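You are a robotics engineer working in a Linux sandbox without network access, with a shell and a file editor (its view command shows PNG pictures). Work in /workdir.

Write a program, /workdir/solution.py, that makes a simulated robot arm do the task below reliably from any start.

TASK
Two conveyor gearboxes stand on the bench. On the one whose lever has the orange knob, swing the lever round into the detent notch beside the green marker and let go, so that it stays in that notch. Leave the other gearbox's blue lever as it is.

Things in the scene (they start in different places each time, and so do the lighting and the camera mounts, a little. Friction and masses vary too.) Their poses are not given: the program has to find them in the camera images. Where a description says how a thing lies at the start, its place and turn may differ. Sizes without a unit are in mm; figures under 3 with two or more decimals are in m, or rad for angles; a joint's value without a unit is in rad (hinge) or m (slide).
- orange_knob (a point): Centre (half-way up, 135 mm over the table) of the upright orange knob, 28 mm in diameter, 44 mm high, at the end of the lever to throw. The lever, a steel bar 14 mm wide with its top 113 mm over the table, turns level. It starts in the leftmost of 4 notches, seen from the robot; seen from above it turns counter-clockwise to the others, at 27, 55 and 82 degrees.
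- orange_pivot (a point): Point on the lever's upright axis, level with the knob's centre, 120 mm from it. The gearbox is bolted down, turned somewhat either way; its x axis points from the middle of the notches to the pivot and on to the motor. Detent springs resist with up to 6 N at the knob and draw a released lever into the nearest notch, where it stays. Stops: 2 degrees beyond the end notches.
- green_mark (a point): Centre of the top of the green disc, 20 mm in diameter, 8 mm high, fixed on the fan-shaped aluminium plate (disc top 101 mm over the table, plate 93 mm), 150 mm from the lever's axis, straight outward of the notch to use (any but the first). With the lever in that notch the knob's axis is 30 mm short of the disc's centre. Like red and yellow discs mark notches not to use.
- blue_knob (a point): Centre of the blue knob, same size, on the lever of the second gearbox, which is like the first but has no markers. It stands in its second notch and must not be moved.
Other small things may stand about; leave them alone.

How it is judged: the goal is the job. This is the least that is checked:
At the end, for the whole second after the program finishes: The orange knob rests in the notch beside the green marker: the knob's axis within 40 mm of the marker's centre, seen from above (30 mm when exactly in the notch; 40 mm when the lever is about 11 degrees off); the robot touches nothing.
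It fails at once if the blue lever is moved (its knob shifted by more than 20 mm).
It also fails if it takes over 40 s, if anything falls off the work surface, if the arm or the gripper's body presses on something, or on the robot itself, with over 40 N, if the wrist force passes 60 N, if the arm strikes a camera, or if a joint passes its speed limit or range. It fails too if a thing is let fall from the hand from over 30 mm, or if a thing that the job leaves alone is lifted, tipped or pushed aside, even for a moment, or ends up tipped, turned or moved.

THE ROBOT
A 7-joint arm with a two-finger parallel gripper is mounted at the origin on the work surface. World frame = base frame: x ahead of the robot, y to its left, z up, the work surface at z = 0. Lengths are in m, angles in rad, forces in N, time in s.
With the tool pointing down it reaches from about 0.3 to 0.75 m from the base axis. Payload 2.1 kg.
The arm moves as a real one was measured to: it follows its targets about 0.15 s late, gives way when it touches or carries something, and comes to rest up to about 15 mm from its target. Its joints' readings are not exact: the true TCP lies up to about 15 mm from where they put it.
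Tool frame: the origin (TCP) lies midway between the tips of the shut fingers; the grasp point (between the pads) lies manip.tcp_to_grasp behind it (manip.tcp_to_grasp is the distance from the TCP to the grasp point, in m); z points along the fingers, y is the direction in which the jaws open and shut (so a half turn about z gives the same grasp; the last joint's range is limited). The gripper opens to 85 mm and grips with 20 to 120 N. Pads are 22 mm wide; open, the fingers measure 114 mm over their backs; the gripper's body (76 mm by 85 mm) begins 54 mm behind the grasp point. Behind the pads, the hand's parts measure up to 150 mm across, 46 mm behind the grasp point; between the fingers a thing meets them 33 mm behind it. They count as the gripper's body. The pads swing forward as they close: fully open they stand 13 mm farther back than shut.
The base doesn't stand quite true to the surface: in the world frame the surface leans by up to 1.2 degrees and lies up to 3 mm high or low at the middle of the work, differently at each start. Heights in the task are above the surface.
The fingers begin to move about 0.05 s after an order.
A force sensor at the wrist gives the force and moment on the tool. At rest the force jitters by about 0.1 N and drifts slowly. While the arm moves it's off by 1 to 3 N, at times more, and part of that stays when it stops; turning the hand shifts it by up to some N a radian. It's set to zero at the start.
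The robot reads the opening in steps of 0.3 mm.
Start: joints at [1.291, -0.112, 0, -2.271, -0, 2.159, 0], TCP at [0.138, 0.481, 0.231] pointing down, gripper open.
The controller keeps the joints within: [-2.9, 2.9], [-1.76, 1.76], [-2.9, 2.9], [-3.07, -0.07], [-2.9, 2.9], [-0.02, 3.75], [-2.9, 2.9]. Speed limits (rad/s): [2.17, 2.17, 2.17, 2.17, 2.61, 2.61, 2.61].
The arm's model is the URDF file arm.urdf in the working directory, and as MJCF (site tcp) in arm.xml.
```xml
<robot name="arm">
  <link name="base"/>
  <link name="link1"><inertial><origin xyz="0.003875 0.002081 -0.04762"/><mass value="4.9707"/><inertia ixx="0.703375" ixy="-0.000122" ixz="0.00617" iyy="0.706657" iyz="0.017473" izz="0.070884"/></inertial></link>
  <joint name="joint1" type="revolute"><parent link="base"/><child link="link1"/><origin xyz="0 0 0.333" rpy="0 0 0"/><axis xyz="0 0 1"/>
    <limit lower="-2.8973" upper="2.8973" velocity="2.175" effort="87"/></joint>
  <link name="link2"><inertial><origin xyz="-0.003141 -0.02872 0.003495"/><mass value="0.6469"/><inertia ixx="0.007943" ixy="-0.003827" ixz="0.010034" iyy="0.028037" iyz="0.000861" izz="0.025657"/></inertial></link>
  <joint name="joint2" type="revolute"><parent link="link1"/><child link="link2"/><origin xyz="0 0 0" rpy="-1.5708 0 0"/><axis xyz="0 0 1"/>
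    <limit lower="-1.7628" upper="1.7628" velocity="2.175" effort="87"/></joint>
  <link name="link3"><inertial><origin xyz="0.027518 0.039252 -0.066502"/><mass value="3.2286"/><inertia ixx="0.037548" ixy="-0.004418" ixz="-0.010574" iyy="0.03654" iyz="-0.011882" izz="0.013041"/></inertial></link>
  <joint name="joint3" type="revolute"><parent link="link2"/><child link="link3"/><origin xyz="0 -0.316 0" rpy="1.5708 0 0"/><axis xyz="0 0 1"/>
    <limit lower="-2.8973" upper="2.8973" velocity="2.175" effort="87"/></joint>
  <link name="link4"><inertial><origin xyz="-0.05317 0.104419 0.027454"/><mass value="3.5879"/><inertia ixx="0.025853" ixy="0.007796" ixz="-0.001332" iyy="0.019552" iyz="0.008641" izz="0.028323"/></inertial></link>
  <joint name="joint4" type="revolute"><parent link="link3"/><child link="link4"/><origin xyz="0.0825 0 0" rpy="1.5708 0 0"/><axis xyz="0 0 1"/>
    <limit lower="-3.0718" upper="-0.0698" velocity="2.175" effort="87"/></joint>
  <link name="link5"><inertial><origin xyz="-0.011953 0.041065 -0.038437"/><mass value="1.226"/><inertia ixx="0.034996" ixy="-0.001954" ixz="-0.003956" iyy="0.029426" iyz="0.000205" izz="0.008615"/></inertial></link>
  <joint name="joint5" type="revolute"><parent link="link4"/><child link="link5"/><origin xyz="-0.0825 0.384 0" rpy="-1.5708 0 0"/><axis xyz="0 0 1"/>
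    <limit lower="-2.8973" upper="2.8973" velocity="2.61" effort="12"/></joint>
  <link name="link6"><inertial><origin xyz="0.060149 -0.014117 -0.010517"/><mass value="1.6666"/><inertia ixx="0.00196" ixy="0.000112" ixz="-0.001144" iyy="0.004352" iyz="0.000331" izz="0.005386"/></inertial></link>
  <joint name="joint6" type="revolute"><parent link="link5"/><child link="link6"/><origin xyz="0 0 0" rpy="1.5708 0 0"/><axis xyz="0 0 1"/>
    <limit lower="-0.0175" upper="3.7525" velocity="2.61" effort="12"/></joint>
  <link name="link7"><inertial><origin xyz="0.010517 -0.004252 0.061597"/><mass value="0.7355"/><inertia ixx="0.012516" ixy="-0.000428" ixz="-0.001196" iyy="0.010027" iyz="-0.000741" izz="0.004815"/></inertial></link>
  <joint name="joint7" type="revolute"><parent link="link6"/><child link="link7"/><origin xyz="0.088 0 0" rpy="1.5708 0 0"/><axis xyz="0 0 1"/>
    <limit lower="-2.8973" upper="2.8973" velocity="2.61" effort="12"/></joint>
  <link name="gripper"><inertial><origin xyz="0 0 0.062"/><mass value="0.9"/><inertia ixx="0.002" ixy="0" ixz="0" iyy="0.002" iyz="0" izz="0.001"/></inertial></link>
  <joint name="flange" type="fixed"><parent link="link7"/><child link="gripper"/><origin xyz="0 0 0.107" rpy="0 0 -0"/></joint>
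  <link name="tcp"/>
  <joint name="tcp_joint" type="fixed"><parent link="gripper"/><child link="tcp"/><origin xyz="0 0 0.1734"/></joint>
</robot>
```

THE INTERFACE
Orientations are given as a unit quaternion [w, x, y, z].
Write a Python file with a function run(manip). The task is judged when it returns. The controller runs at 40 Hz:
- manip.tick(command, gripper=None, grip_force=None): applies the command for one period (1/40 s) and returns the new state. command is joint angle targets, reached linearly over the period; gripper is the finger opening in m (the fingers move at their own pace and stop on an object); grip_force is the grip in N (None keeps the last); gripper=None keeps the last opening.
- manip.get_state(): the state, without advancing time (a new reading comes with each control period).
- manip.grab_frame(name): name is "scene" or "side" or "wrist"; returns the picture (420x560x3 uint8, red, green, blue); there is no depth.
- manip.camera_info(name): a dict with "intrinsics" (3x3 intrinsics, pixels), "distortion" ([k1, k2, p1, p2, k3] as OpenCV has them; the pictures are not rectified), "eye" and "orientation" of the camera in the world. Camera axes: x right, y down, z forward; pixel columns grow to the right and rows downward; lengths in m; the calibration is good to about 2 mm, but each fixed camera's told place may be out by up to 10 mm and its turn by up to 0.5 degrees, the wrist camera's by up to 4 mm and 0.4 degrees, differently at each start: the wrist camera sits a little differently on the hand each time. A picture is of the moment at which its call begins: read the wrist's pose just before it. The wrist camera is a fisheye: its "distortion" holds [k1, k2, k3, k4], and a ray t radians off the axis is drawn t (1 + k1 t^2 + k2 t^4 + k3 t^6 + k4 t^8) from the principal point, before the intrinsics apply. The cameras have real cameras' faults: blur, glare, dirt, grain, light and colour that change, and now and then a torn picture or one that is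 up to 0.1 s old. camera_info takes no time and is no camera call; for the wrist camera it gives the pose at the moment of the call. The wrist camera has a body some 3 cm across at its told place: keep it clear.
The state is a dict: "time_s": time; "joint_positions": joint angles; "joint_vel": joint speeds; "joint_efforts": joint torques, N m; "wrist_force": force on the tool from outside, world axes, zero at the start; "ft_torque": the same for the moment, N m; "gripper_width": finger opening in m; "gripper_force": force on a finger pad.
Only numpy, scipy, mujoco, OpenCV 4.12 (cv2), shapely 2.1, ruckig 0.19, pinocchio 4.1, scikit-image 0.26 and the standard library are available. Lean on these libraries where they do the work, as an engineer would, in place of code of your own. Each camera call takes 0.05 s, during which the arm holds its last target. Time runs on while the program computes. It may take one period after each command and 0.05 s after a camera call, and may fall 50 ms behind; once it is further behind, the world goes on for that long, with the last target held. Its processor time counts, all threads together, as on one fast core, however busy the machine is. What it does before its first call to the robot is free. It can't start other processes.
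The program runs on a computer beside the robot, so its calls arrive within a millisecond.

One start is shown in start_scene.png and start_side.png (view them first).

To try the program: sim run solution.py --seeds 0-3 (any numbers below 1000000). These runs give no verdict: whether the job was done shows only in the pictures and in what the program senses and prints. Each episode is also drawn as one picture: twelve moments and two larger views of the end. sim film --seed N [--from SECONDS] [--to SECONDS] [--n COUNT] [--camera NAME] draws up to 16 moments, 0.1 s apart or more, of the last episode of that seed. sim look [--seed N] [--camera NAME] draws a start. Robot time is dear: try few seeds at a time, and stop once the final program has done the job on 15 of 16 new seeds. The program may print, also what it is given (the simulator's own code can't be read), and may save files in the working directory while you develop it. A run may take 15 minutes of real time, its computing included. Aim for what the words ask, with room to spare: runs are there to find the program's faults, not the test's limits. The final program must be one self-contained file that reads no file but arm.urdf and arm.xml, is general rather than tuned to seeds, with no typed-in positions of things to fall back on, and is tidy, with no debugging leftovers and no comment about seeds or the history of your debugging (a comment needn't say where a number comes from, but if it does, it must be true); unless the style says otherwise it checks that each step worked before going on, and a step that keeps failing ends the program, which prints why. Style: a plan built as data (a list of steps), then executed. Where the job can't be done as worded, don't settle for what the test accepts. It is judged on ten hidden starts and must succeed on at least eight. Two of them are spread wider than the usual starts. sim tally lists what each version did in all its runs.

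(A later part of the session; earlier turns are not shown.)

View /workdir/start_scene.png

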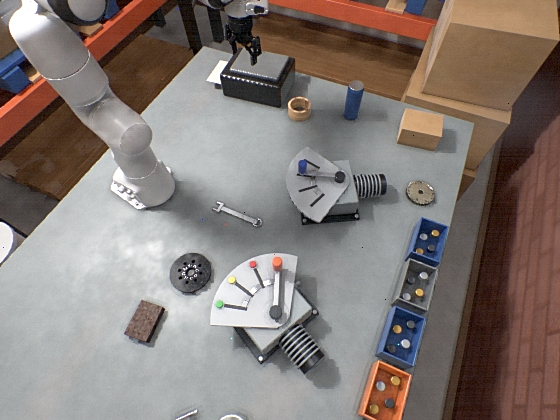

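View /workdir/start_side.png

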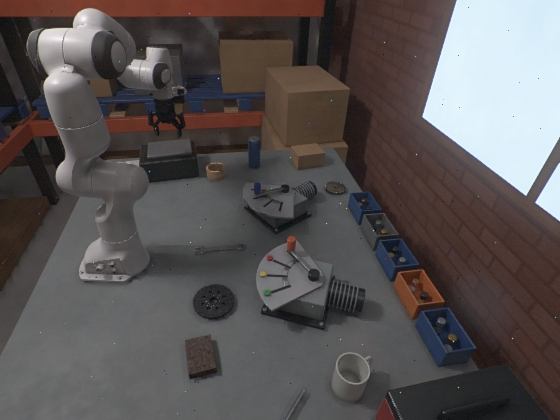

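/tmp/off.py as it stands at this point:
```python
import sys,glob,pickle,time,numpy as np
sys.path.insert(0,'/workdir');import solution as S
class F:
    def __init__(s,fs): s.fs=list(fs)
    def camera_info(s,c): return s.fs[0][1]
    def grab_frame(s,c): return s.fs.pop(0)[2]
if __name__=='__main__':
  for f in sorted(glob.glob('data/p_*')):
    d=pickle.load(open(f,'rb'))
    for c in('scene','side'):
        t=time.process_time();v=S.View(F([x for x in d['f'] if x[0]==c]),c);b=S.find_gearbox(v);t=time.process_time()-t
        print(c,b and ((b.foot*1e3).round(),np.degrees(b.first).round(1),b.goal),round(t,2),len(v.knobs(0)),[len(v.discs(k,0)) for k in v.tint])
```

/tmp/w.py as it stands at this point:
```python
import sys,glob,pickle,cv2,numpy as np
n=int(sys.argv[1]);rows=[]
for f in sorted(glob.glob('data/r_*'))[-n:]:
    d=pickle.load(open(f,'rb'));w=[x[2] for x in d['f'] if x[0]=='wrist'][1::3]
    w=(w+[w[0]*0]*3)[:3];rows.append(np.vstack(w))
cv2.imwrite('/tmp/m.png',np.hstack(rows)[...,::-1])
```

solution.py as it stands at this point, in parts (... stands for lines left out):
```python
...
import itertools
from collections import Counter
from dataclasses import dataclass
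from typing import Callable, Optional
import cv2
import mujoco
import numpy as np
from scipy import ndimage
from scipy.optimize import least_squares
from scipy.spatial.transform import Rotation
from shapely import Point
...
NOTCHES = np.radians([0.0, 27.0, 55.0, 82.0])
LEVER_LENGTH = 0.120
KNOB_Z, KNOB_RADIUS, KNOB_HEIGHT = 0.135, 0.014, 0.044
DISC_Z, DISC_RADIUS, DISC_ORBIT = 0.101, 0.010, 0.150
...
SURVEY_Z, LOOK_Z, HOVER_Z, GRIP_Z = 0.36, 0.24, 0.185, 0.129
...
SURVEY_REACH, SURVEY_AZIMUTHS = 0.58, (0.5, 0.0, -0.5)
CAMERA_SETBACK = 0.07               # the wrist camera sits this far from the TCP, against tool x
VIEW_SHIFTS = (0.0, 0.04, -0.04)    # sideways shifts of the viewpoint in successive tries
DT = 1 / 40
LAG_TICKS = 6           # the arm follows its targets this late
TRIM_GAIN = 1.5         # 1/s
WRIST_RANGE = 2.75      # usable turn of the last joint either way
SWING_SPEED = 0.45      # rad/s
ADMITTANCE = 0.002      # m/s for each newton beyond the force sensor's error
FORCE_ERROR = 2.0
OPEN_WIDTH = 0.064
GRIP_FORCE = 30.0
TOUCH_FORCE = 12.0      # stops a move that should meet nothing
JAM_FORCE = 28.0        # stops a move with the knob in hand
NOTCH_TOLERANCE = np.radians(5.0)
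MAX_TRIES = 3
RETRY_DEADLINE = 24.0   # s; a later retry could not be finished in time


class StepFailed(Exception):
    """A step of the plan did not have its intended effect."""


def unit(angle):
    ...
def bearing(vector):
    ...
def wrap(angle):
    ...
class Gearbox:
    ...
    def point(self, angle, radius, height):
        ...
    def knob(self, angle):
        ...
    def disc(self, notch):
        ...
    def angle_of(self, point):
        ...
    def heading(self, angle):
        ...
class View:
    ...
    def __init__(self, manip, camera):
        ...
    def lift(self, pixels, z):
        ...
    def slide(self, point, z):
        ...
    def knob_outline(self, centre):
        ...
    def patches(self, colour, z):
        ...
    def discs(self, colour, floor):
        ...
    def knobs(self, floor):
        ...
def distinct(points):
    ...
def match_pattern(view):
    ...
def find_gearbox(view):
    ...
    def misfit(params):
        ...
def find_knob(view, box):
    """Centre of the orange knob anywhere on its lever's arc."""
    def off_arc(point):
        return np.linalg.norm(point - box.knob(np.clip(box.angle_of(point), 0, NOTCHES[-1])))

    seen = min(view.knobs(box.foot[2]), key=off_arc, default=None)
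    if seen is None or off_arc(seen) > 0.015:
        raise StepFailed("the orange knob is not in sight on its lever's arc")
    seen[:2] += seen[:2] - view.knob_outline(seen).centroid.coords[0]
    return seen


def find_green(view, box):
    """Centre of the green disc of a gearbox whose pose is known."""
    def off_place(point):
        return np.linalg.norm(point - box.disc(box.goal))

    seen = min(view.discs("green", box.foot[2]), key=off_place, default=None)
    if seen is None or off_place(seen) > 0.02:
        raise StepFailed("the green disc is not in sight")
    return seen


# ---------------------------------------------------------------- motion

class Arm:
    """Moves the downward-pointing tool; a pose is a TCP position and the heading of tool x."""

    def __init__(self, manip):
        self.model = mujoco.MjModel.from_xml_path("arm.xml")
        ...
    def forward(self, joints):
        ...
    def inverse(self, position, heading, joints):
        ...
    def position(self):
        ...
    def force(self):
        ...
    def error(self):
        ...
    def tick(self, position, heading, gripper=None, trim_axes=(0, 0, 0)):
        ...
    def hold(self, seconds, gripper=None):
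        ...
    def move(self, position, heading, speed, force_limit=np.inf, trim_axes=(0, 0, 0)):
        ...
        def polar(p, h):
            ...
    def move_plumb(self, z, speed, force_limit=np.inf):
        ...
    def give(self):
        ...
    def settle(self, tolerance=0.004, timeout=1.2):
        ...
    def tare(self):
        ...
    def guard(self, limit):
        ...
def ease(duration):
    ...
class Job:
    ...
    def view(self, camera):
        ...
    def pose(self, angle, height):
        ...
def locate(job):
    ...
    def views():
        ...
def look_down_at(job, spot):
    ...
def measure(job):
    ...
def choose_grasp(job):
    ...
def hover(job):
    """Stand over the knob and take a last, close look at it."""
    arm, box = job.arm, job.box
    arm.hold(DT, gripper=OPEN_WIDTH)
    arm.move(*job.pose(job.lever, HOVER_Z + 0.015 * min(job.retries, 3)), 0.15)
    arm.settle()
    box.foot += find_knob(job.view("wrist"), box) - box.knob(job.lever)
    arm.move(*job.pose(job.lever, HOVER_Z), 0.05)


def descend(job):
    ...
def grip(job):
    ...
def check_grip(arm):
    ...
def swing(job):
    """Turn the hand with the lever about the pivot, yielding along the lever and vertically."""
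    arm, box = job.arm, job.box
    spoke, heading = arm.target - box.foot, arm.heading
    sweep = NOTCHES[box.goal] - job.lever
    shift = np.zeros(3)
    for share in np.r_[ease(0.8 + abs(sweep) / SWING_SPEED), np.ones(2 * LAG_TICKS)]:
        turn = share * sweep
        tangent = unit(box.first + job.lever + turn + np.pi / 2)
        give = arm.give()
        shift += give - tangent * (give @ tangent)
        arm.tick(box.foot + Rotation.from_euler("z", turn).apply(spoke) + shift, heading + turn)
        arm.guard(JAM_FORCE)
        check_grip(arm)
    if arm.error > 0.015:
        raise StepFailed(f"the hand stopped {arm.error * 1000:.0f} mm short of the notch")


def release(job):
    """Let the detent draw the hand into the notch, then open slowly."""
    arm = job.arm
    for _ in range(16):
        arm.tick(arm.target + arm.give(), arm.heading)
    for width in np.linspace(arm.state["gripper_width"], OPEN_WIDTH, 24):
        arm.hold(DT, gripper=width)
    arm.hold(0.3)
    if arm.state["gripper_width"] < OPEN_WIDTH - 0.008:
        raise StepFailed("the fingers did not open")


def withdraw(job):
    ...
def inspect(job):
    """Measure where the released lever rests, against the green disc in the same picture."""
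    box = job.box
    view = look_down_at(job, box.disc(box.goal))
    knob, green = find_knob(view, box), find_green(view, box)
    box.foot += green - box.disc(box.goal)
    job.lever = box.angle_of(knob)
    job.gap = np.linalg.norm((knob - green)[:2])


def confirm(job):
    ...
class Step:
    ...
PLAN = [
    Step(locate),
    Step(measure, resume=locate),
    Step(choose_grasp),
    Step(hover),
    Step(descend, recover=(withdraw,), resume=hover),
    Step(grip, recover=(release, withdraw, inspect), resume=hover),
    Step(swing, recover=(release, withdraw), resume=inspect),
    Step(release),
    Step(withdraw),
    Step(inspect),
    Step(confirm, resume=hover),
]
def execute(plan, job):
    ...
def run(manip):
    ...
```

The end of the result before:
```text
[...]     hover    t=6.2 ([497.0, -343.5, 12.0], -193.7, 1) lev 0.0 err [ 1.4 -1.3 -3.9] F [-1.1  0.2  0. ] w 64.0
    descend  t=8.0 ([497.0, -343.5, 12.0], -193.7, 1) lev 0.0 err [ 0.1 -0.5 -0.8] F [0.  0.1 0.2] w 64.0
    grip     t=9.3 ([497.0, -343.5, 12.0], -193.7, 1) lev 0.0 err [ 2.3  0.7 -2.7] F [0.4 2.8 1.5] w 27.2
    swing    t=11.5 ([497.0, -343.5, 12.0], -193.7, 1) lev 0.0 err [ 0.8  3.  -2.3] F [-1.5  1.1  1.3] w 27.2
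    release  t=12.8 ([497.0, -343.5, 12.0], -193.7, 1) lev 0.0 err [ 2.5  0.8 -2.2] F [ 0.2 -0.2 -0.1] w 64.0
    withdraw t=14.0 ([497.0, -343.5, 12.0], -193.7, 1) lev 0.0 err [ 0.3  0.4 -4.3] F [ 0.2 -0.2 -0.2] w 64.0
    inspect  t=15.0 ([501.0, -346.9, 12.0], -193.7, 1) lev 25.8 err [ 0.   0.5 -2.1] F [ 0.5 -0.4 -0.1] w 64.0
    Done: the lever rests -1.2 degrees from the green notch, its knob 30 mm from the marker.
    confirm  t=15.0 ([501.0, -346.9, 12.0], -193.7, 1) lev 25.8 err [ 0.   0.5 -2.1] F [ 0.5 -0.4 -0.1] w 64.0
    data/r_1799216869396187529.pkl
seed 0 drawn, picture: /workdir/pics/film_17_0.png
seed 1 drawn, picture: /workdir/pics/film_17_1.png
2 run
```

```bash
cd /workdir; cat > /tmp/o.py <<'E'
import sys,pickle,cv2,numpy as np
sys.path.insert(0,'/tmp');from off import *
np.set_printoptions(suppress=True)
rows=[]
for f in sys.argv[1:]:
    d=pickle.load(open(f,'rb'));w=[x for x in d['f'] if x[0]=='wrist']
    b=S.Gearbox(*[m for m in d['marks'] if m[0]=='measure'][0][2]);row=[]
    if len(w)==15 and 'choose_flip' in [m[0] for m in d['marks']]: w=w[3:]
    print(f,b)
    for k in range(0,len(w),3):
        v=S.View(F(w[k:k+3]),'wrist');im=cv2.resize(w[k+1][2],None,fx=2,fy=2,interpolation=cv2.INTER_CUBIC)
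        def pr(P): return (cv2.fisheye.projectPoints(v.rotation.inv().apply(P-v.eye)[None],np.zeros(3),np.zeros(3),v.intrinsics,v.distortion)[0][0]*2+.5).round().astype(int)
        C=np.array([S.unit(a) for a in np.linspace(0,6.28,14)])
        for P in [b.disc(i)+.01*C for i in(1,2,3)]+[b.knob(0)+.014*C+[0,0,z] for z in(-.022,.022)]+[b.point(0,0,.118)+.018*C]:
            for p in pr(P): cv2.circle(im,tuple(map(int,p)),1,(0,0,255),-1)
        print('  ',[(round(np.degrees(b.angle_of(c)),1),round(np.linalg.norm((c-b.foot)[:2])*1e3,1),round(a/v.knob_outline(c).area,2)) for c,a in v.patches('warm',b.foot[2]+.135) if np.linalg.norm((c-b.foot)[:2])<.17 and a>1e-4].__repr__().replace('np.float64',''))
        row.append(im[190:560,330:790])
    rows.append(np.hstack((row+[row[0]*0])[:4]))
cv2.imwrite('/tmp/m.png',np.vstack(rows)[...,::-1])
E
python3 /tmp/o.py data/r_1799216781455337682.pkl data/r_1799216835062293398.pkl data/r_1799216869396187529.pkl
```

View /tmp/m.png

```text
data/r_1799216781455337682.pkl Gearbox(foot=array([0.54795912, 0.1238622 , 0.00374289]), first=np.float64(-4.599079635139), goal=2)
   [((28.5), (145.4), 0.31), ((77.8), (141.9), 0.19), ((-1.3), (120.9), 0.9), ((-54.1), (92.2), 0.15), ((28.5), (145.4), 0.31), ((-1.3), (120.9), 0.9), ((28.6), (145.2), 0.28), ((-2.0), (121.3), 0.71)]
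   [((76.9), (130.3), 0.18), ((1.8), (135.7), 0.64), ((26.0), (139.4), 0.18), ((26.0), (139.4), 0.18), ((1.8), (135.7), 0.61), ((26.1), (139.2), 0.15), ((3.2), (134.8), 0.32)]
   [((76.9), (131.2), 0.15), ((1.5), (134.0), 0.69), ((25.7), (140.4), 0.19), ((25.7), (140.4), 0.19), ((1.5), (134.2), 0.68), ((25.8), (140.6), 0.14), ((1.7), (134.5), 0.53)]
   [((28.6), (151.3), 0.32), ((55.8), (120.2), 0.95), ((76.3), (147.1), 0.19), ((28.6), (151.3), 0.32), ((55.8), (120.2), 0.95), ((28.7), (151.3), 0.3), ((56.1), (119.8), 0.82)]
data/r_1799216835062293398.pkl Gearbox(foot=array([0.68113078, 0.10535471, 0.01186621]), first=np.float64(-4.335033686495818), goal=2)
   [((29.1), (147.6), 0.3), ((-1.4), (121.0), 0.91), ((29.1), (147.6), 0.3), ((-1.4), (121.0), 0.91), ((29.1), (147.6), 0.28), ((-1.5), (121.0), 0.8)]
   [((21.7), (155.6), 0.2), ((-0.7), (119.4), 0.87), ((21.7), (155.6), 0.2), ((-0.7), (119.4), 0.87), ((21.6), (155.5), 0.18), ((-0.6), (118.3), 0.73)]
   [((30.8), (148.0), 0.27), ((23.5), (120.1), 0.94), ((30.8), (148.0), 0.27), ((23.5), (120.1), 0.94), ((30.9), (148.0), 0.26), ((23.2), (120.2), 0.8)]
   [((26.8), (157.4), 0.26), ((23.7), (119.1), 0.89), ((71.7), (145.4), 0.18), ((26.8), (157.4), 0.23), ((23.7), (119.1), 0.89), ((23.7), (118.3), 0.77)]
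   [((29.2), (149.6), 0.31), ((52.6), (119.9), 0.87), ((29.2), (149.6), 0.31), ((52.6), (119.9), 0.87), ((29.1), (149.5), 0.29), ((52.8), (119.5), 0.72)]
data/r_1799216869396187529.pkl Gearbox(foot=array([ 0.50163001, -0.34572574,  0.01201168]), first=np.float64(-3.3806088290578296), goal=1)
   [((52.2), (144.6), 0.26), ((77.0), (140.0), 0.18), ((-1.3), (120.8), 0.81), ((-53.1), (93.0), 0.09), ((52.2), (144.6), 0.26), ((-1.3), (120.8), 0.81), ((52.1), (144.5), 0.24), ((-2.3), (121.6), 0.64)]
   [((-0.6), (121.8), 0.84), ((44.2), (148.0), 0.18), ((-0.6), (121.8), 0.84), ((44.2), (148.0), 0.18), ((-0.6), (121.2), 0.75), ((44.2), (148.1), 0.17)]
   [((50.6), (149.3), 0.26), ((26.5), (118.6), 0.88), ((75.2), (143.3), 0.15), ((50.6), (149.3), 0.26), ((26.5), (118.6), 0.88), ((50.7), (149.5), 0.23), ((26.4), (118.1), 0.77)]
```

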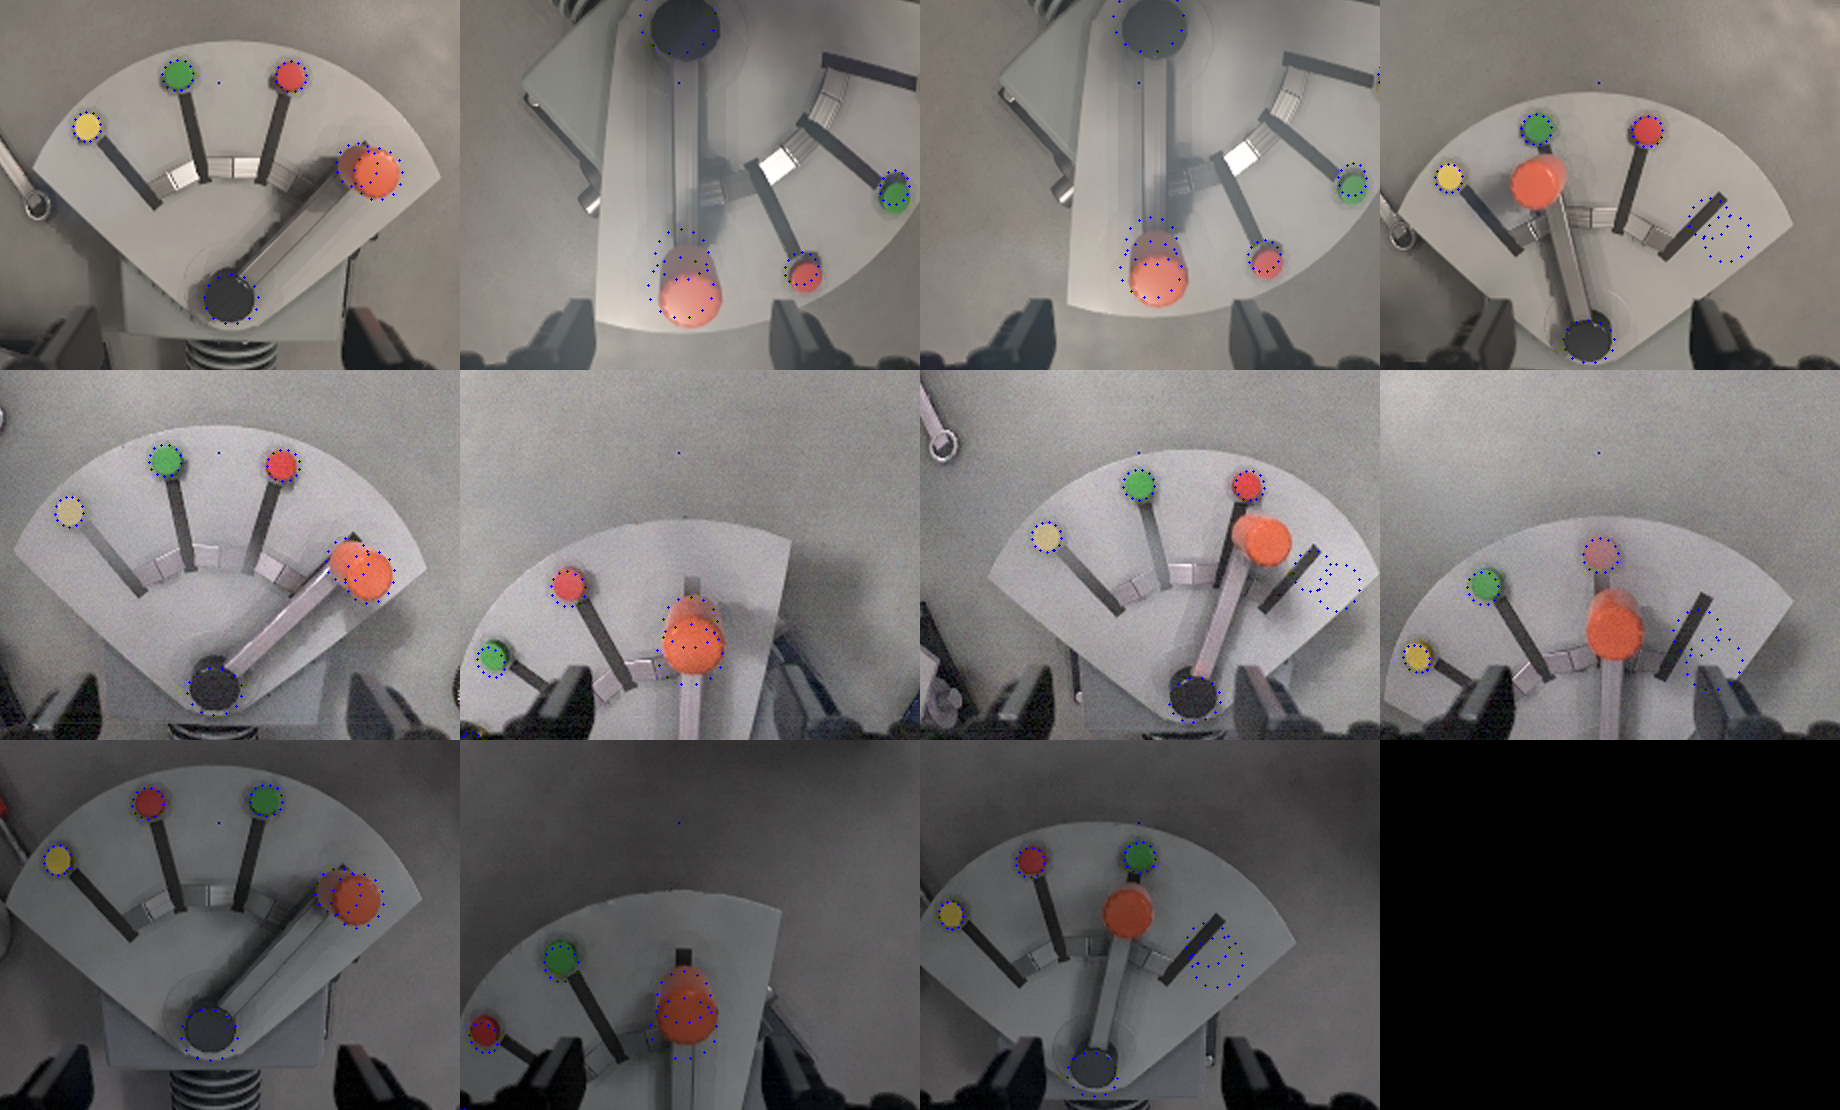

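```bash
cd /workdir; python3 - <<'E'
s=open('solution.py').read()
def rep(a,b):
    global s
    assert a in s,a
    s=s.replace(a,b)
def cut(a,b,new):
    global s
    i=s.index(a);j=s.index(b,i);s=s[:i]+new+s[j:]
rep("off_arc(seen) > 0.015","off_arc(seen) > MATCH_RANGE")
rep("NOTCH_TOLERANCE =","MATCH_RANGE = 0.02      # how far from its expected place a landmark may be seen\nNOTCH_TOLERANCE =")
cut("def find_green","# ---------------------------------------------------------------- motion",'''def find_discs(view, box):
    """Centres of the visible discs of a gearbox whose pose is known, by notch index."""
    floor = box.foot[2]
    greens = view.discs("green", floor)
    others = view.discs("warm", floor) + view.discs("yellow", floor)
    found = {}
    for notch in (1, 2, 3):
        candidates = greens if notch == box.goal else others
        distances = [np.linalg.norm(point - box.disc(notch)) for point in candidates]
        if min(distances, default=np.inf) < MATCH_RANGE:
            found[notch] = candidates[np.argmin(distances)]
    return found


''')
rep('''    box.foot += find_knob(job.view("wrist"), box) - box.knob(job.lever)
''','''    view = job.view("wrist")
    offsets = [seen - box.disc(notch) for notch, seen in find_discs(view, box).items()]
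    offsets.append(find_knob(view, box) - box.knob(job.lever))
    box.foot += np.median(offsets, axis=0)
''')
rep("Stand over the knob and take a last, close look at it.","Stand over the knob and correct the aim by a close look at it and the discs.")
rep('''find_green(view, box)
''','''find_discs(view, box).get(box.goal)
    if green is None:
        raise StepFailed("the green disc is not in sight")
''')
cut("    shift = np.zeros(3)\n","def release",'''    finish = box.angle_of(arm.position) + sweep
    shift = np.zeros(3)

    def short():
        return finish - box.angle_of(arm.position)

    def turns():
        yield from sweep * ease(0.8 + abs(sweep) / SWING_SPEED)
        yield from [sweep] * LAG_TICKS
        turn = sweep
        for _ in range(40):     # creep on by what friction has held the arm back
            if abs(short()) < np.radians(0.7):
                break
            turn += TRIM_GAIN * DT * short()
            yield turn
        yield from [turn] * LAG_TICKS

    for turn in turns():
        tangent = unit(box.first + job.lever + turn + np.pi / 2)
        give = arm.give()
        shift += give - tangent * (give @ tangent)
        arm.tick(box.foot + Rotation.from_euler("z", turn).apply(spoke) + shift, heading + turn)
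        arm.guard(JAM_FORCE)
        check_grip(arm)
    if abs(short()) > NOTCH_TOLERANCE:
        raise StepFailed(f"the hand stopped {np.degrees(short()):.0f} degrees short of the notch")


''')
rep("RETRY_DEADLINE = 24.0   # s; a later retry could not be finished in time","RETRY_DEADLINE = 23.0   # s; a later retry might not be finished in time")
open('solution.py','w').write(s)
E
cat solution.py dev_tail.py > dev.py; sim run dev.py --seeds 6-8 | grep -v -e choose -e confirm; sed -n 18,50p solution.py; sed -n '/-- motion/,$p' solution.py
```

```text
seed 6: ran (17.47 s)
  peaks (forces smoothed over 0.04 s; joint_speed as a share of its limit): {'wrist_N': 5.11, 'joint_speed': 0.58}
  printed:
    locate   t=0.1 ([669.3, 116.3, 1.6], -247.1, 2) lev 0.0 err [0. 0. 0.] F [0. 0. 0.] w 85.3
    measure  t=3.1 ([681.1, 105.4, 11.9], -248.4, 2) lev 0.0 err [ 1.1 -0.4 -3. ] F [ 0.2 -1.1 -0. ] w 85.3
    hover    t=5.6 ([681.3, 108.4, 11.9], -248.4, 2) lev 0.0 err [-1.6 -3.  -0.7] F [-0.4 -1.6  0.2] w 64.0
    descend  t=7.5 ([681.3, 108.4, 11.9], -248.4, 2) lev 0.0 err [ 1.9  0.6 -0.1] F [0.  0.3 0. ] w 64.0
    grip     t=8.8 ([681.3, 108.4, 11.9], -248.4, 2) lev 0.0 err [ 2.4  0.8 -0. ] F [-0.8 -0.5  0.1] w 27.2
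    swing    t=12.7 ([681.3, 108.4, 11.9], -248.4, 2) lev 0.0 err [ 2.   5.8 -2.8] F [-0.8  1.   0.8] w 27.2
    release  t=14.0 ([681.3, 108.4, 11.9], -248.4, 2) lev 0.0 err [ 3.9  4.7 -2.4] F [ 0.6  0.2 -0.3] w 64.0
    withdraw t=15.2 ([681.3, 108.4, 11.9], -248.4, 2) lev 0.0 err [-0.8  0.4 -2.5] F [ 0.7  0.5 -0.1] w 64.0
    inspect  t=16.2 ([680.8, 105.2, 11.9], -248.4, 2) lev 52.4 err [-2.8 -4.  -3.7] F [ 0.6  0.1 -0.5] w 64.0
    Done: the lever rests -2.6 degrees from the green notch, its knob 29 mm from the marker.
    data/r_1799216931920294349.pkl
seed 7: ran (16.77 s)
  peaks (forces smoothed over 0.04 s; joint_speed as a share of its limit): {'wrist_N': 5.54, 'joint_speed': 0.57}
  printed:
    locate   t=0.1 ([520.3, -271.6, -0.0], -229.5, 1) lev 0.0 err [0. 0. 0.] F [0. 0. 0.] w 85.3
    measure  t=4.0 ([530.1, -287.8, 2.9], -229.7, 1) lev 0.0 err [ 1.2 -0.1 -3. ] F [-0.3 -0.6 -0.2] w 85.3
    hover    t=6.0 ([530.2, -284.1, 2.9], -229.7, 1) lev 0.0 err [-0.8 -3.5 -3.6] F [-0.5 -0.8 -0.1] w 64.0
    descend  t=7.9 ([530.2, -284.1, 2.9], -229.7, 1) lev 0.0 err [ 0.3 -0.3 -0.7] F [0.1 0.3 0.3] w 64.0
    grip     t=9.2 ([530.2, -284.1, 2.9], -229.7, 1) lev 0.0 err [ 1.8  0.8 -0.6] F [-1.2  0.7  1.8] w 27.4
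    swing    t=11.9 ([530.2, -284.1, 2.9], -229.7, 1) lev 0.0 err [ 4.4  3.5 -3.7] F [ 0.1  0.6 -1.4] w 27.2
    release  t=13.2 ([530.2, -284.1, 2.9], -229.7, 1) lev 0.0 err [ 4.1  3.  -3.7] F [ 0.3  0.1 -0.3] w 64.0
    withdraw t=14.5 ([530.2, -284.1, 2.9], -229.7, 1) lev 0.0 err [ 0.5  0.5 -4.1] F [ 0.1 -0.2 -0.5] w 64.0
    inspect  t=15.5 ([530.5, -287.9, 2.9], -229.7, 1) lev 26.1 err [-2.3  1.2 -5.1] F [ 0.4 -0.2 -0.5] w 64.0
    Done: the lever rests -0.9 degrees from the green notch, its knob 29 mm from the marker.
    data/r_1799216931815731579.pkl
seed 8: ran (16.65 s)
  peaks (forces smoothed over 0.04 s; joint_speed as a share of its limit): {'wrist_N': 4.24, 'joint_speed': 0.58}
  printed:
    locate   t=0.1 ([524.0, 286.2, -0.6], -219.6, 2) lev 0.0 err [0. 0. 0.] F [0. 0. 0.] w 85.3
    measure  t=2.3 ([523.2, 296.4, 3.6], -219.5, 2) lev 0.0 err [ 1.   0.9 -3.1] F [-0.3  1.1 -0.1] w 85.3
    hover    t=4.8 ([519.9, 298.1, 3.6], -219.5, 2) lev 0.0 err [ 0.9 -2.8 -0.7] F [ 0.2  1.8 -0.1] w 64.0
    descend  t=6.7 ([519.9, 298.1, 3.6], -219.5, 2) lev 0.0 err [0.9 0.8 0.2] F [-0.1 -0.1  0. ] w 64.0
    grip     t=8.0 ([519.9, 298.1, 3.6], -219.5, 2) lev 0.0 err [1.6 1.6 0.4] F [-1.2 -0.6  0.7] w 27.4
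    swing    t=11.8 ([519.9, 298.1, 3.6], -219.5, 2) lev 0.0 err [ 0.7  5.8 -2.8] F [-0.9 -0.8  0.4] w 27.2
    release  t=13.2 ([519.9, 298.1, 3.6], -219.5, 2) lev 0.0 err [ 1.1  5.8 -2.8] F [-0.4 -0.7  0.1] w 64.0
    withdraw t=14.3 ([519.9, 298.1, 3.6], -219.5, 2) lev 0.0 err [-0.7  0.3 -2.6] F [-0.5 -0.6  0.1] w 64.0
    inspect  t=15.3 ([523.0, 296.5, 3.6], -219.5, 2) lev 55.0 err [-0.5 -4.9 -3.7] F [-0.4 -0.4 -0.2] w 64.0
    Done: the lever rests -0.0 degrees from the green notch, its knob 29 mm from the marker.
    data/r_1799216935056994244.pkl
seed 6 drawn, picture: /workdir/pics/film_20_6.png
seed 7 drawn, picture: /workdir/pics/film_20_7.png
seed 8 drawn, picture: /workdir/pics/film_20_8.png
3 run
from shapely import Point

# The gearbox (m, rad). Lever angles count counter-clockwise from the first notch.
NOTCHES = np.radians([0.0, 27.0, 55.0, 82.0])
LEVER_LENGTH = 0.120
KNOB_Z, KNOB_RADIUS, KNOB_HEIGHT = 0.135, 0.014, 0.044
DISC_Z, DISC_RADIUS, DISC_ORBIT = 0.101, 0.010, 0.150

# Heights of the TCP over the surface.
SURVEY_Z, LOOK_Z, HOVER_Z, GRIP_Z = 0.36, 0.24, 0.185, 0.129
# Search sweep over the arm's workspace, for when the fixed cameras fail.
SURVEY_REACH, SURVEY_AZIMUTHS = 0.58, (0.5, 0.0, -0.5)
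CAMERA_SETBACK = 0.07               # the wrist camera sits this far from the TCP, against tool x
VIEW_SHIFTS = (0.0, 0.04, -0.04)    # sideways shifts of the viewpoint in successive tries

DT = 1 / 40
LAG_TICKS = 6           # the arm follows its targets this late
TRIM_GAIN = 1.5         # 1/s
WRIST_RANGE = 2.75      # usable turn of the last joint either way
SWING_SPEED = 0.45      # rad/s
ADMITTANCE = 0.002      # m/s for each newton beyond the force sensor's error
FORCE_ERROR = 2.0
OPEN_WIDTH = 0.064
GRIP_FORCE = 30.0
TOUCH_FORCE = 12.0      # stops a move that should meet nothing
JAM_FORCE = 28.0        # stops a move with the knob in hand
MATCH_RANGE = 0.02      # how far from its expected place a landmark may be seen
NOTCH_TOLERANCE = np.radians(5.0)
MAX_TRIES = 3
RETRY_DEADLINE = 23.0   # s; a later retry might not be finished in time


class StepFailed(Exception):
# ---------------------------------------------------------------- motion

class Arm:
    """Moves the downward-pointing tool; a pose is a TCP position and the heading of tool x."""

    def __init__(self, manip):
        self.model = mujoco.MjModel.from_xml_path("arm.xml")
        self.data = mujoco.MjData(self.model)
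        self.manip = manip
        self.state = manip.get_state()
        self.joints = np.array(self.state["joint_positions"])
        self.target, rotation = self.forward(self.joints)
        self.heading = bearing(rotation[:, 0])
        self.trim = np.zeros(3)         # added to the target to cancel sag and friction
        self.smooth_force = np.zeros(3)
        self.force_zero = np.zeros(3)

    def forward(self, joints):
        self.data.qpos[:] = joints
        mujoco.mj_kinematics(self.model, self.data)
        site = self.data.site("tcp")
        return site.xpos.copy(), site.xmat.reshape(3, 3).copy()

    def inverse(self, position, heading, joints):
        """Joint angles for a pose, near the given ones; joint 3 stays put to hold the elbow up."""
        wanted = np.column_stack([unit(heading), unit(heading - np.pi / 2), [0, 0, -1]])
        low, high = self.model.jnt_range.T
        jacobian = np.zeros((6, 7))
        for _ in range(60):
            at, rotation = self.forward(joints)
            error = np.r_[position - at, Rotation.from_matrix(wanted @ rotation.T).as_rotvec()]
            if np.abs(error).max() < 5e-5:
                return joints
            mujoco.mj_comPos(self.model, self.data)
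            mujoco.mj_jacSite(self.model, self.data, jacobian[:3], jacobian[3:],
                              self.model.site("tcp").id)
            jacobian[:, 2] = 0
            step = jacobian.T @ np.linalg.solve(jacobian @ jacobian.T + 1e-5 * np.eye(6), error)
            joints = np.clip(joints + np.clip(step, -0.3, 0.3), low + 0.05, high - 0.05)
        raise StepFailed(f"the pose at {position.round(3)} is out of reach")

    @property
    def position(self):
        return self.forward(self.state["joint_positions"])[0]

    @property
    def force(self):
        return self.smooth_force - self.force_zero

    @property
    def error(self):
        return np.linalg.norm(self.position - self.target)

    def tick(self, position, heading, gripper=None, trim_axes=(0, 0, 0)):
        """One control period; the position error is trimmed away along the chosen axes."""
        self.trim += TRIM_GAIN * DT * (position - self.position) * trim_axes
        self.trim = np.clip(self.trim, -0.02, 0.02)
        self.joints = self.inverse(position + self.trim, heading, self.joints)
        self.target, self.heading = position, heading
        self.state = self.manip.tick(self.joints, gripper, GRIP_FORCE)
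        self.smooth_force += 0.4 * (self.state["wrist_force"] - self.smooth_force)

    def hold(self, seconds, gripper=None):
        for _ in range(round(seconds / DT)):
            self.tick(self.target, self.heading, gripper)

    def move(self, position, heading, speed, force_limit=np.inf, trim_axes=(0, 0, 0)):
        """Go to a pose on a path that bends round the base; speed is the mean speed."""
        def polar(p, h):
            return np.array([np.hypot(p[0], p[1]), bearing(p), p[2], h])

        start = polar(self.target, self.heading)
        change = polar(position, heading) - start
        duration = max(0.4, np.linalg.norm(position - self.target) / speed,
                       abs(change[1]) / 0.7, abs(change[3] - change[1]) / 0.85)
        for share in ease(duration):
            radius, azimuth, z, h = start + share * change
            self.tick(radius * unit(azimuth) + [0, 0, z], h, trim_axes=trim_axes)
            self.guard(force_limit)

    def move_plumb(self, z, speed, force_limit=np.inf):
        """Go straight up or down, trimming the sideways error while the joints are in motion."""
        self.move(np.r_[self.target[:2], z], self.heading, speed, force_limit, (1, 1, 0))

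    def give(self):
        """The shift of the target, over one period, that yields to the force on the hand."""
        load = max(np.linalg.norm(self.force), FORCE_ERROR)
        return ADMITTANCE * DT * self.force * (1 - FORCE_ERROR / load)

    def settle(self, tolerance=0.004, timeout=1.2):
        """Come to rest, trimming the position error if it is large."""
        self.hold(0.25)
        for _ in range(round(timeout / DT)):
            if self.error < tolerance:
                break
            self.tick(self.target, self.heading, trim_axes=(1, 1, 1))
        self.hold(0.2)

    def tare(self):
        self.force_zero = self.smooth_force.copy()

    def guard(self, limit):
        load = np.linalg.norm(self.force)
        if load > limit:
            raise StepFailed(f"the hand met a force of {load:.0f} N")


def ease(duration):
    """Minimum-jerk progress from 0 to 1, one value for each control period."""
    t = np.linspace(0, 1, int(np.ceil(duration / DT)) + 1)[1:]
    return t ** 3 * (10 - 15 * t + 6 * t ** 2)


# ---------------------------------------------------------------- steps

@dataclass
class Job:
    """What the steps share."""
    arm: Arm
    box: Optional[Gearbox] = None
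    lever: float = 0.0      # the lever's angle as last measured
    gap: float = np.inf     # level distance from the knob to the green disc as last measured
    flip: float = 0.0       # half turn added to the hand's heading
    retries: int = 0

    def view(self, camera):
        return View(self.arm.manip, camera)

    def pose(self, angle, height):
        """The hand's pose on the knob's axis, for a lever angle and a height over the surface."""
        return self.box.point(angle, LEVER_LENGTH, height), self.box.heading(angle) + self.flip


def locate(job):
    """Find the marked gearbox from afar: by a fixed camera, else by a sweep of the wrist camera."""
    def views():
        for camera in ("side", "scene") if job.retries % 2 else ("scene", "side"):
            yield job.view(camera)
        job.arm.move_plumb(SURVEY_Z, 0.15)
        for azimuth in SURVEY_AZIMUTHS:
            job.arm.move(SURVEY_REACH * unit(azimuth) + [0, 0, SURVEY_Z], azimuth, 0.3)
            job.arm.hold(0.45)
            yield job.view("wrist")

    job.box = next(filter(None, map(find_gearbox, views())), None)
    if job.box is None:
        raise StepFailed("no camera shows the orange knob with its three discs")


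def look_down_at(job, spot):
    """A wrist view from over a spot on the plate; a retry shifts it to dodge glare or dirt."""
    heading = job.box.heading(NOTCHES[-1] / 2)
    aside = VIEW_SHIFTS[job.retries % len(VIEW_SHIFTS)]
    position = spot + CAMERA_SETBACK * unit(heading) + aside * unit(heading + np.pi / 2)
    job.arm.move(np.r_[position[:2], job.box.foot[2] + LOOK_Z], heading, 0.25)
    job.arm.hold(0.45)
    return job.view("wrist")


def measure(job):
    """Measure the gearbox with the wrist camera, whose errors are nearly the hand's own."""
    box = find_gearbox(look_down_at(job, job.box.knob(NOTCHES[-1] / 2)))
    if box is None:
        raise StepFailed("the wrist camera does not show the knob with its three discs")
    job.box = box


def choose_grasp(job):
    """Pick the half turn of the hand with which the whole swing is within the joints' range."""
    for flip in (0.0, np.pi, -np.pi):
        job.flip = flip
        poses = [job.pose(angle, GRIP_Z) for angle in NOTCHES[:job.box.goal + 1]]
        if all(abs(bearing(position) - heading) < WRIST_RANGE for position, heading in poses):
            return
    raise StepFailed("the wrist cannot follow the lever through its swing")


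def hover(job):
    """Stand over the knob and correct the aim by a close look at it and the discs."""
    arm, box = job.arm, job.box
    arm.hold(DT, gripper=OPEN_WIDTH)
    arm.move(*job.pose(job.lever, HOVER_Z + 0.015 * min(job.retries, 3)), 0.15)
    arm.settle()
    view = job.view("wrist")
    offsets = [seen - box.disc(notch) for notch, seen in find_discs(view, box).items()]
    offsets.append(find_knob(view, box) - box.knob(job.lever))
    box.foot += np.median(offsets, axis=0)
    arm.move(*job.pose(job.lever, HOVER_Z), 0.05)


def descend(job):
    """Lower the open fingers to either side of the knob."""
    arm = job.arm
    arm.tare()
    arm.move_plumb(job.box.foot[2] + GRIP_Z, 0.04, TOUCH_FORCE)
    arm.settle()
    arm.guard(TOUCH_FORCE)
    if arm.error > 0.006:
        raise StepFailed(f"the hand stopped {arm.error * 1000:.0f} mm from the grasp")


def grip(job):
    """Close slowly, letting the hand centre itself on the knob."""
    arm = job.arm
    arm.tare()
    for width in np.r_[np.linspace(OPEN_WIDTH, KNOB_RADIUS, 40), np.zeros(12)]:
        arm.tick(arm.target + arm.give(), arm.heading, gripper=width)
        arm.guard(JAM_FORCE)
    check_grip(arm)


def check_grip(arm):
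    width = arm.state["gripper_width"]
    if abs(width - 2 * KNOB_RADIUS) > 0.005:
        raise StepFailed(f"the fingers are {width * 1000:.0f} mm apart, so not on the knob")


def swing(job):
    """Turn the hand with the lever about the pivot, yielding along the lever and vertically."""
    arm, box = job.arm, job.box
    spoke, heading = arm.target - box.foot, arm.heading
    sweep = NOTCHES[box.goal] - job.lever
    finish = box.angle_of(arm.position) + sweep
    shift = np.zeros(3)

    def short():
        return finish - box.angle_of(arm.position)

    def turns():
        yield from sweep * ease(0.8 + abs(sweep) / SWING_SPEED)
        yield from [sweep] * LAG_TICKS
        turn = sweep
        for _ in range(40):     # creep on by what friction has held the arm back
            if abs(short()) < np.radians(0.7):
                break
            turn += TRIM_GAIN * DT * short()
            yield turn
        yield from [turn] * LAG_TICKS

    for turn in turns():
        tangent = unit(box.first + job.lever + turn + np.pi / 2)
        give = arm.give()
        shift += give - tangent * (give @ tangent)
        arm.tick(box.foot + Rotation.from_euler("z", turn).apply(spoke) + shift, heading + turn)
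        arm.guard(JAM_FORCE)
        check_grip(arm)
    if abs(short()) > NOTCH_TOLERANCE:
        raise StepFailed(f"the hand stopped {np.degrees(short()):.0f} degrees short of the notch")


def release(job):
    """Let the detent draw the hand into the notch, then open slowly."""
    arm = job.arm
    for _ in range(16):
        arm.tick(arm.target + arm.give(), arm.heading)
    for width in np.linspace(arm.state["gripper_width"], OPEN_WIDTH, 24):
        arm.hold(DT, gripper=width)
    arm.hold(0.3)
    if arm.state["gripper_width"] < OPEN_WIDTH - 0.008:
        raise StepFailed("the fingers did not open")


def withdraw(job):
    """Rise straight up, clear of the knob."""
    arm, floor = job.arm, job.box.foot[2]
    arm.move_plumb(floor + HOVER_Z + 0.02, 0.07)
    arm.hold(LAG_TICKS * DT)
    if arm.position[2] < floor + KNOB_Z + KNOB_HEIGHT:
        raise StepFailed("the hand did not get clear of the knob")


def inspect(job):
    """Measure where the released lever rests, against the green disc in the same picture."""
    box = job.box
    view = look_down_at(job, box.disc(box.goal))
    knob, green = find_knob(view, box), find_discs(view, box).get(box.goal)
    if green is None:
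        raise StepFailed("the green disc is not in sight")
    box.foot += green - box.disc(box.goal)
    job.lever = box.angle_of(knob)
    job.gap = np.linalg.norm((knob - green)[:2])


def confirm(job):
    """Accept the result only if the lever sits in the green notch."""
    error = job.lever - NOTCHES[job.box.goal]
    result = (f"the lever rests {np.degrees(error):+.1f} degrees from the green notch, "
              f"its knob {job.gap * 1000:.0f} mm from the marker")
    if abs(error) > NOTCH_TOLERANCE:
        raise StepFailed(result)
    print(f"Done: {result}.")


# ---------------------------------------------------------------- plan

@dataclass
class Step:
    action: Callable
    recover: tuple = ()                 # actions that free the hand after a failure
    resume: Optional[Callable] = None   # the step to go on from then, if not this one


PLAN = [
    Step(locate),
    Step(measure, resume=locate),
    Step(choose_grasp),
    Step(hover),
    Step(descend, recover=(withdraw,), resume=hover),
    Step(grip, recover=(release, withdraw, inspect), resume=hover),
    Step(swing, recover=(release, withdraw), resume=inspect),
    Step(release),
    Step(withdraw),
    Step(inspect),
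    Step(confirm, resume=hover),
]


def execute(plan, job):
    """Run the steps in order; raises StepFailed when one keeps failing or cannot be undone."""
    actions = [step.action for step in plan]
    failures = Counter()
    index = 0
    while index < len(plan):
        step = plan[index]
        try:
            step.action(job)
            index += 1
        except StepFailed as failure:
            print(f"Step '{step.action.__name__}' failed: {failure}.")
            failures[index] += 1
            job.retries += 1
            for action in step.recover:
                action(job)
            if failures[index] >= MAX_TRIES:
                raise StepFailed(f"'{step.action.__name__}' keeps failing") from failure
            if job.arm.state["time_s"] > RETRY_DEADLINE:
                raise StepFailed("there is no time for another try") from failure
            index = actions.index(step.resume or step.action)


def run(manip):
    try:
        execute(PLAN, Job(Arm(manip)))
    except StepFailed as failure:
        print(f"Stopped: {failure}.")
```

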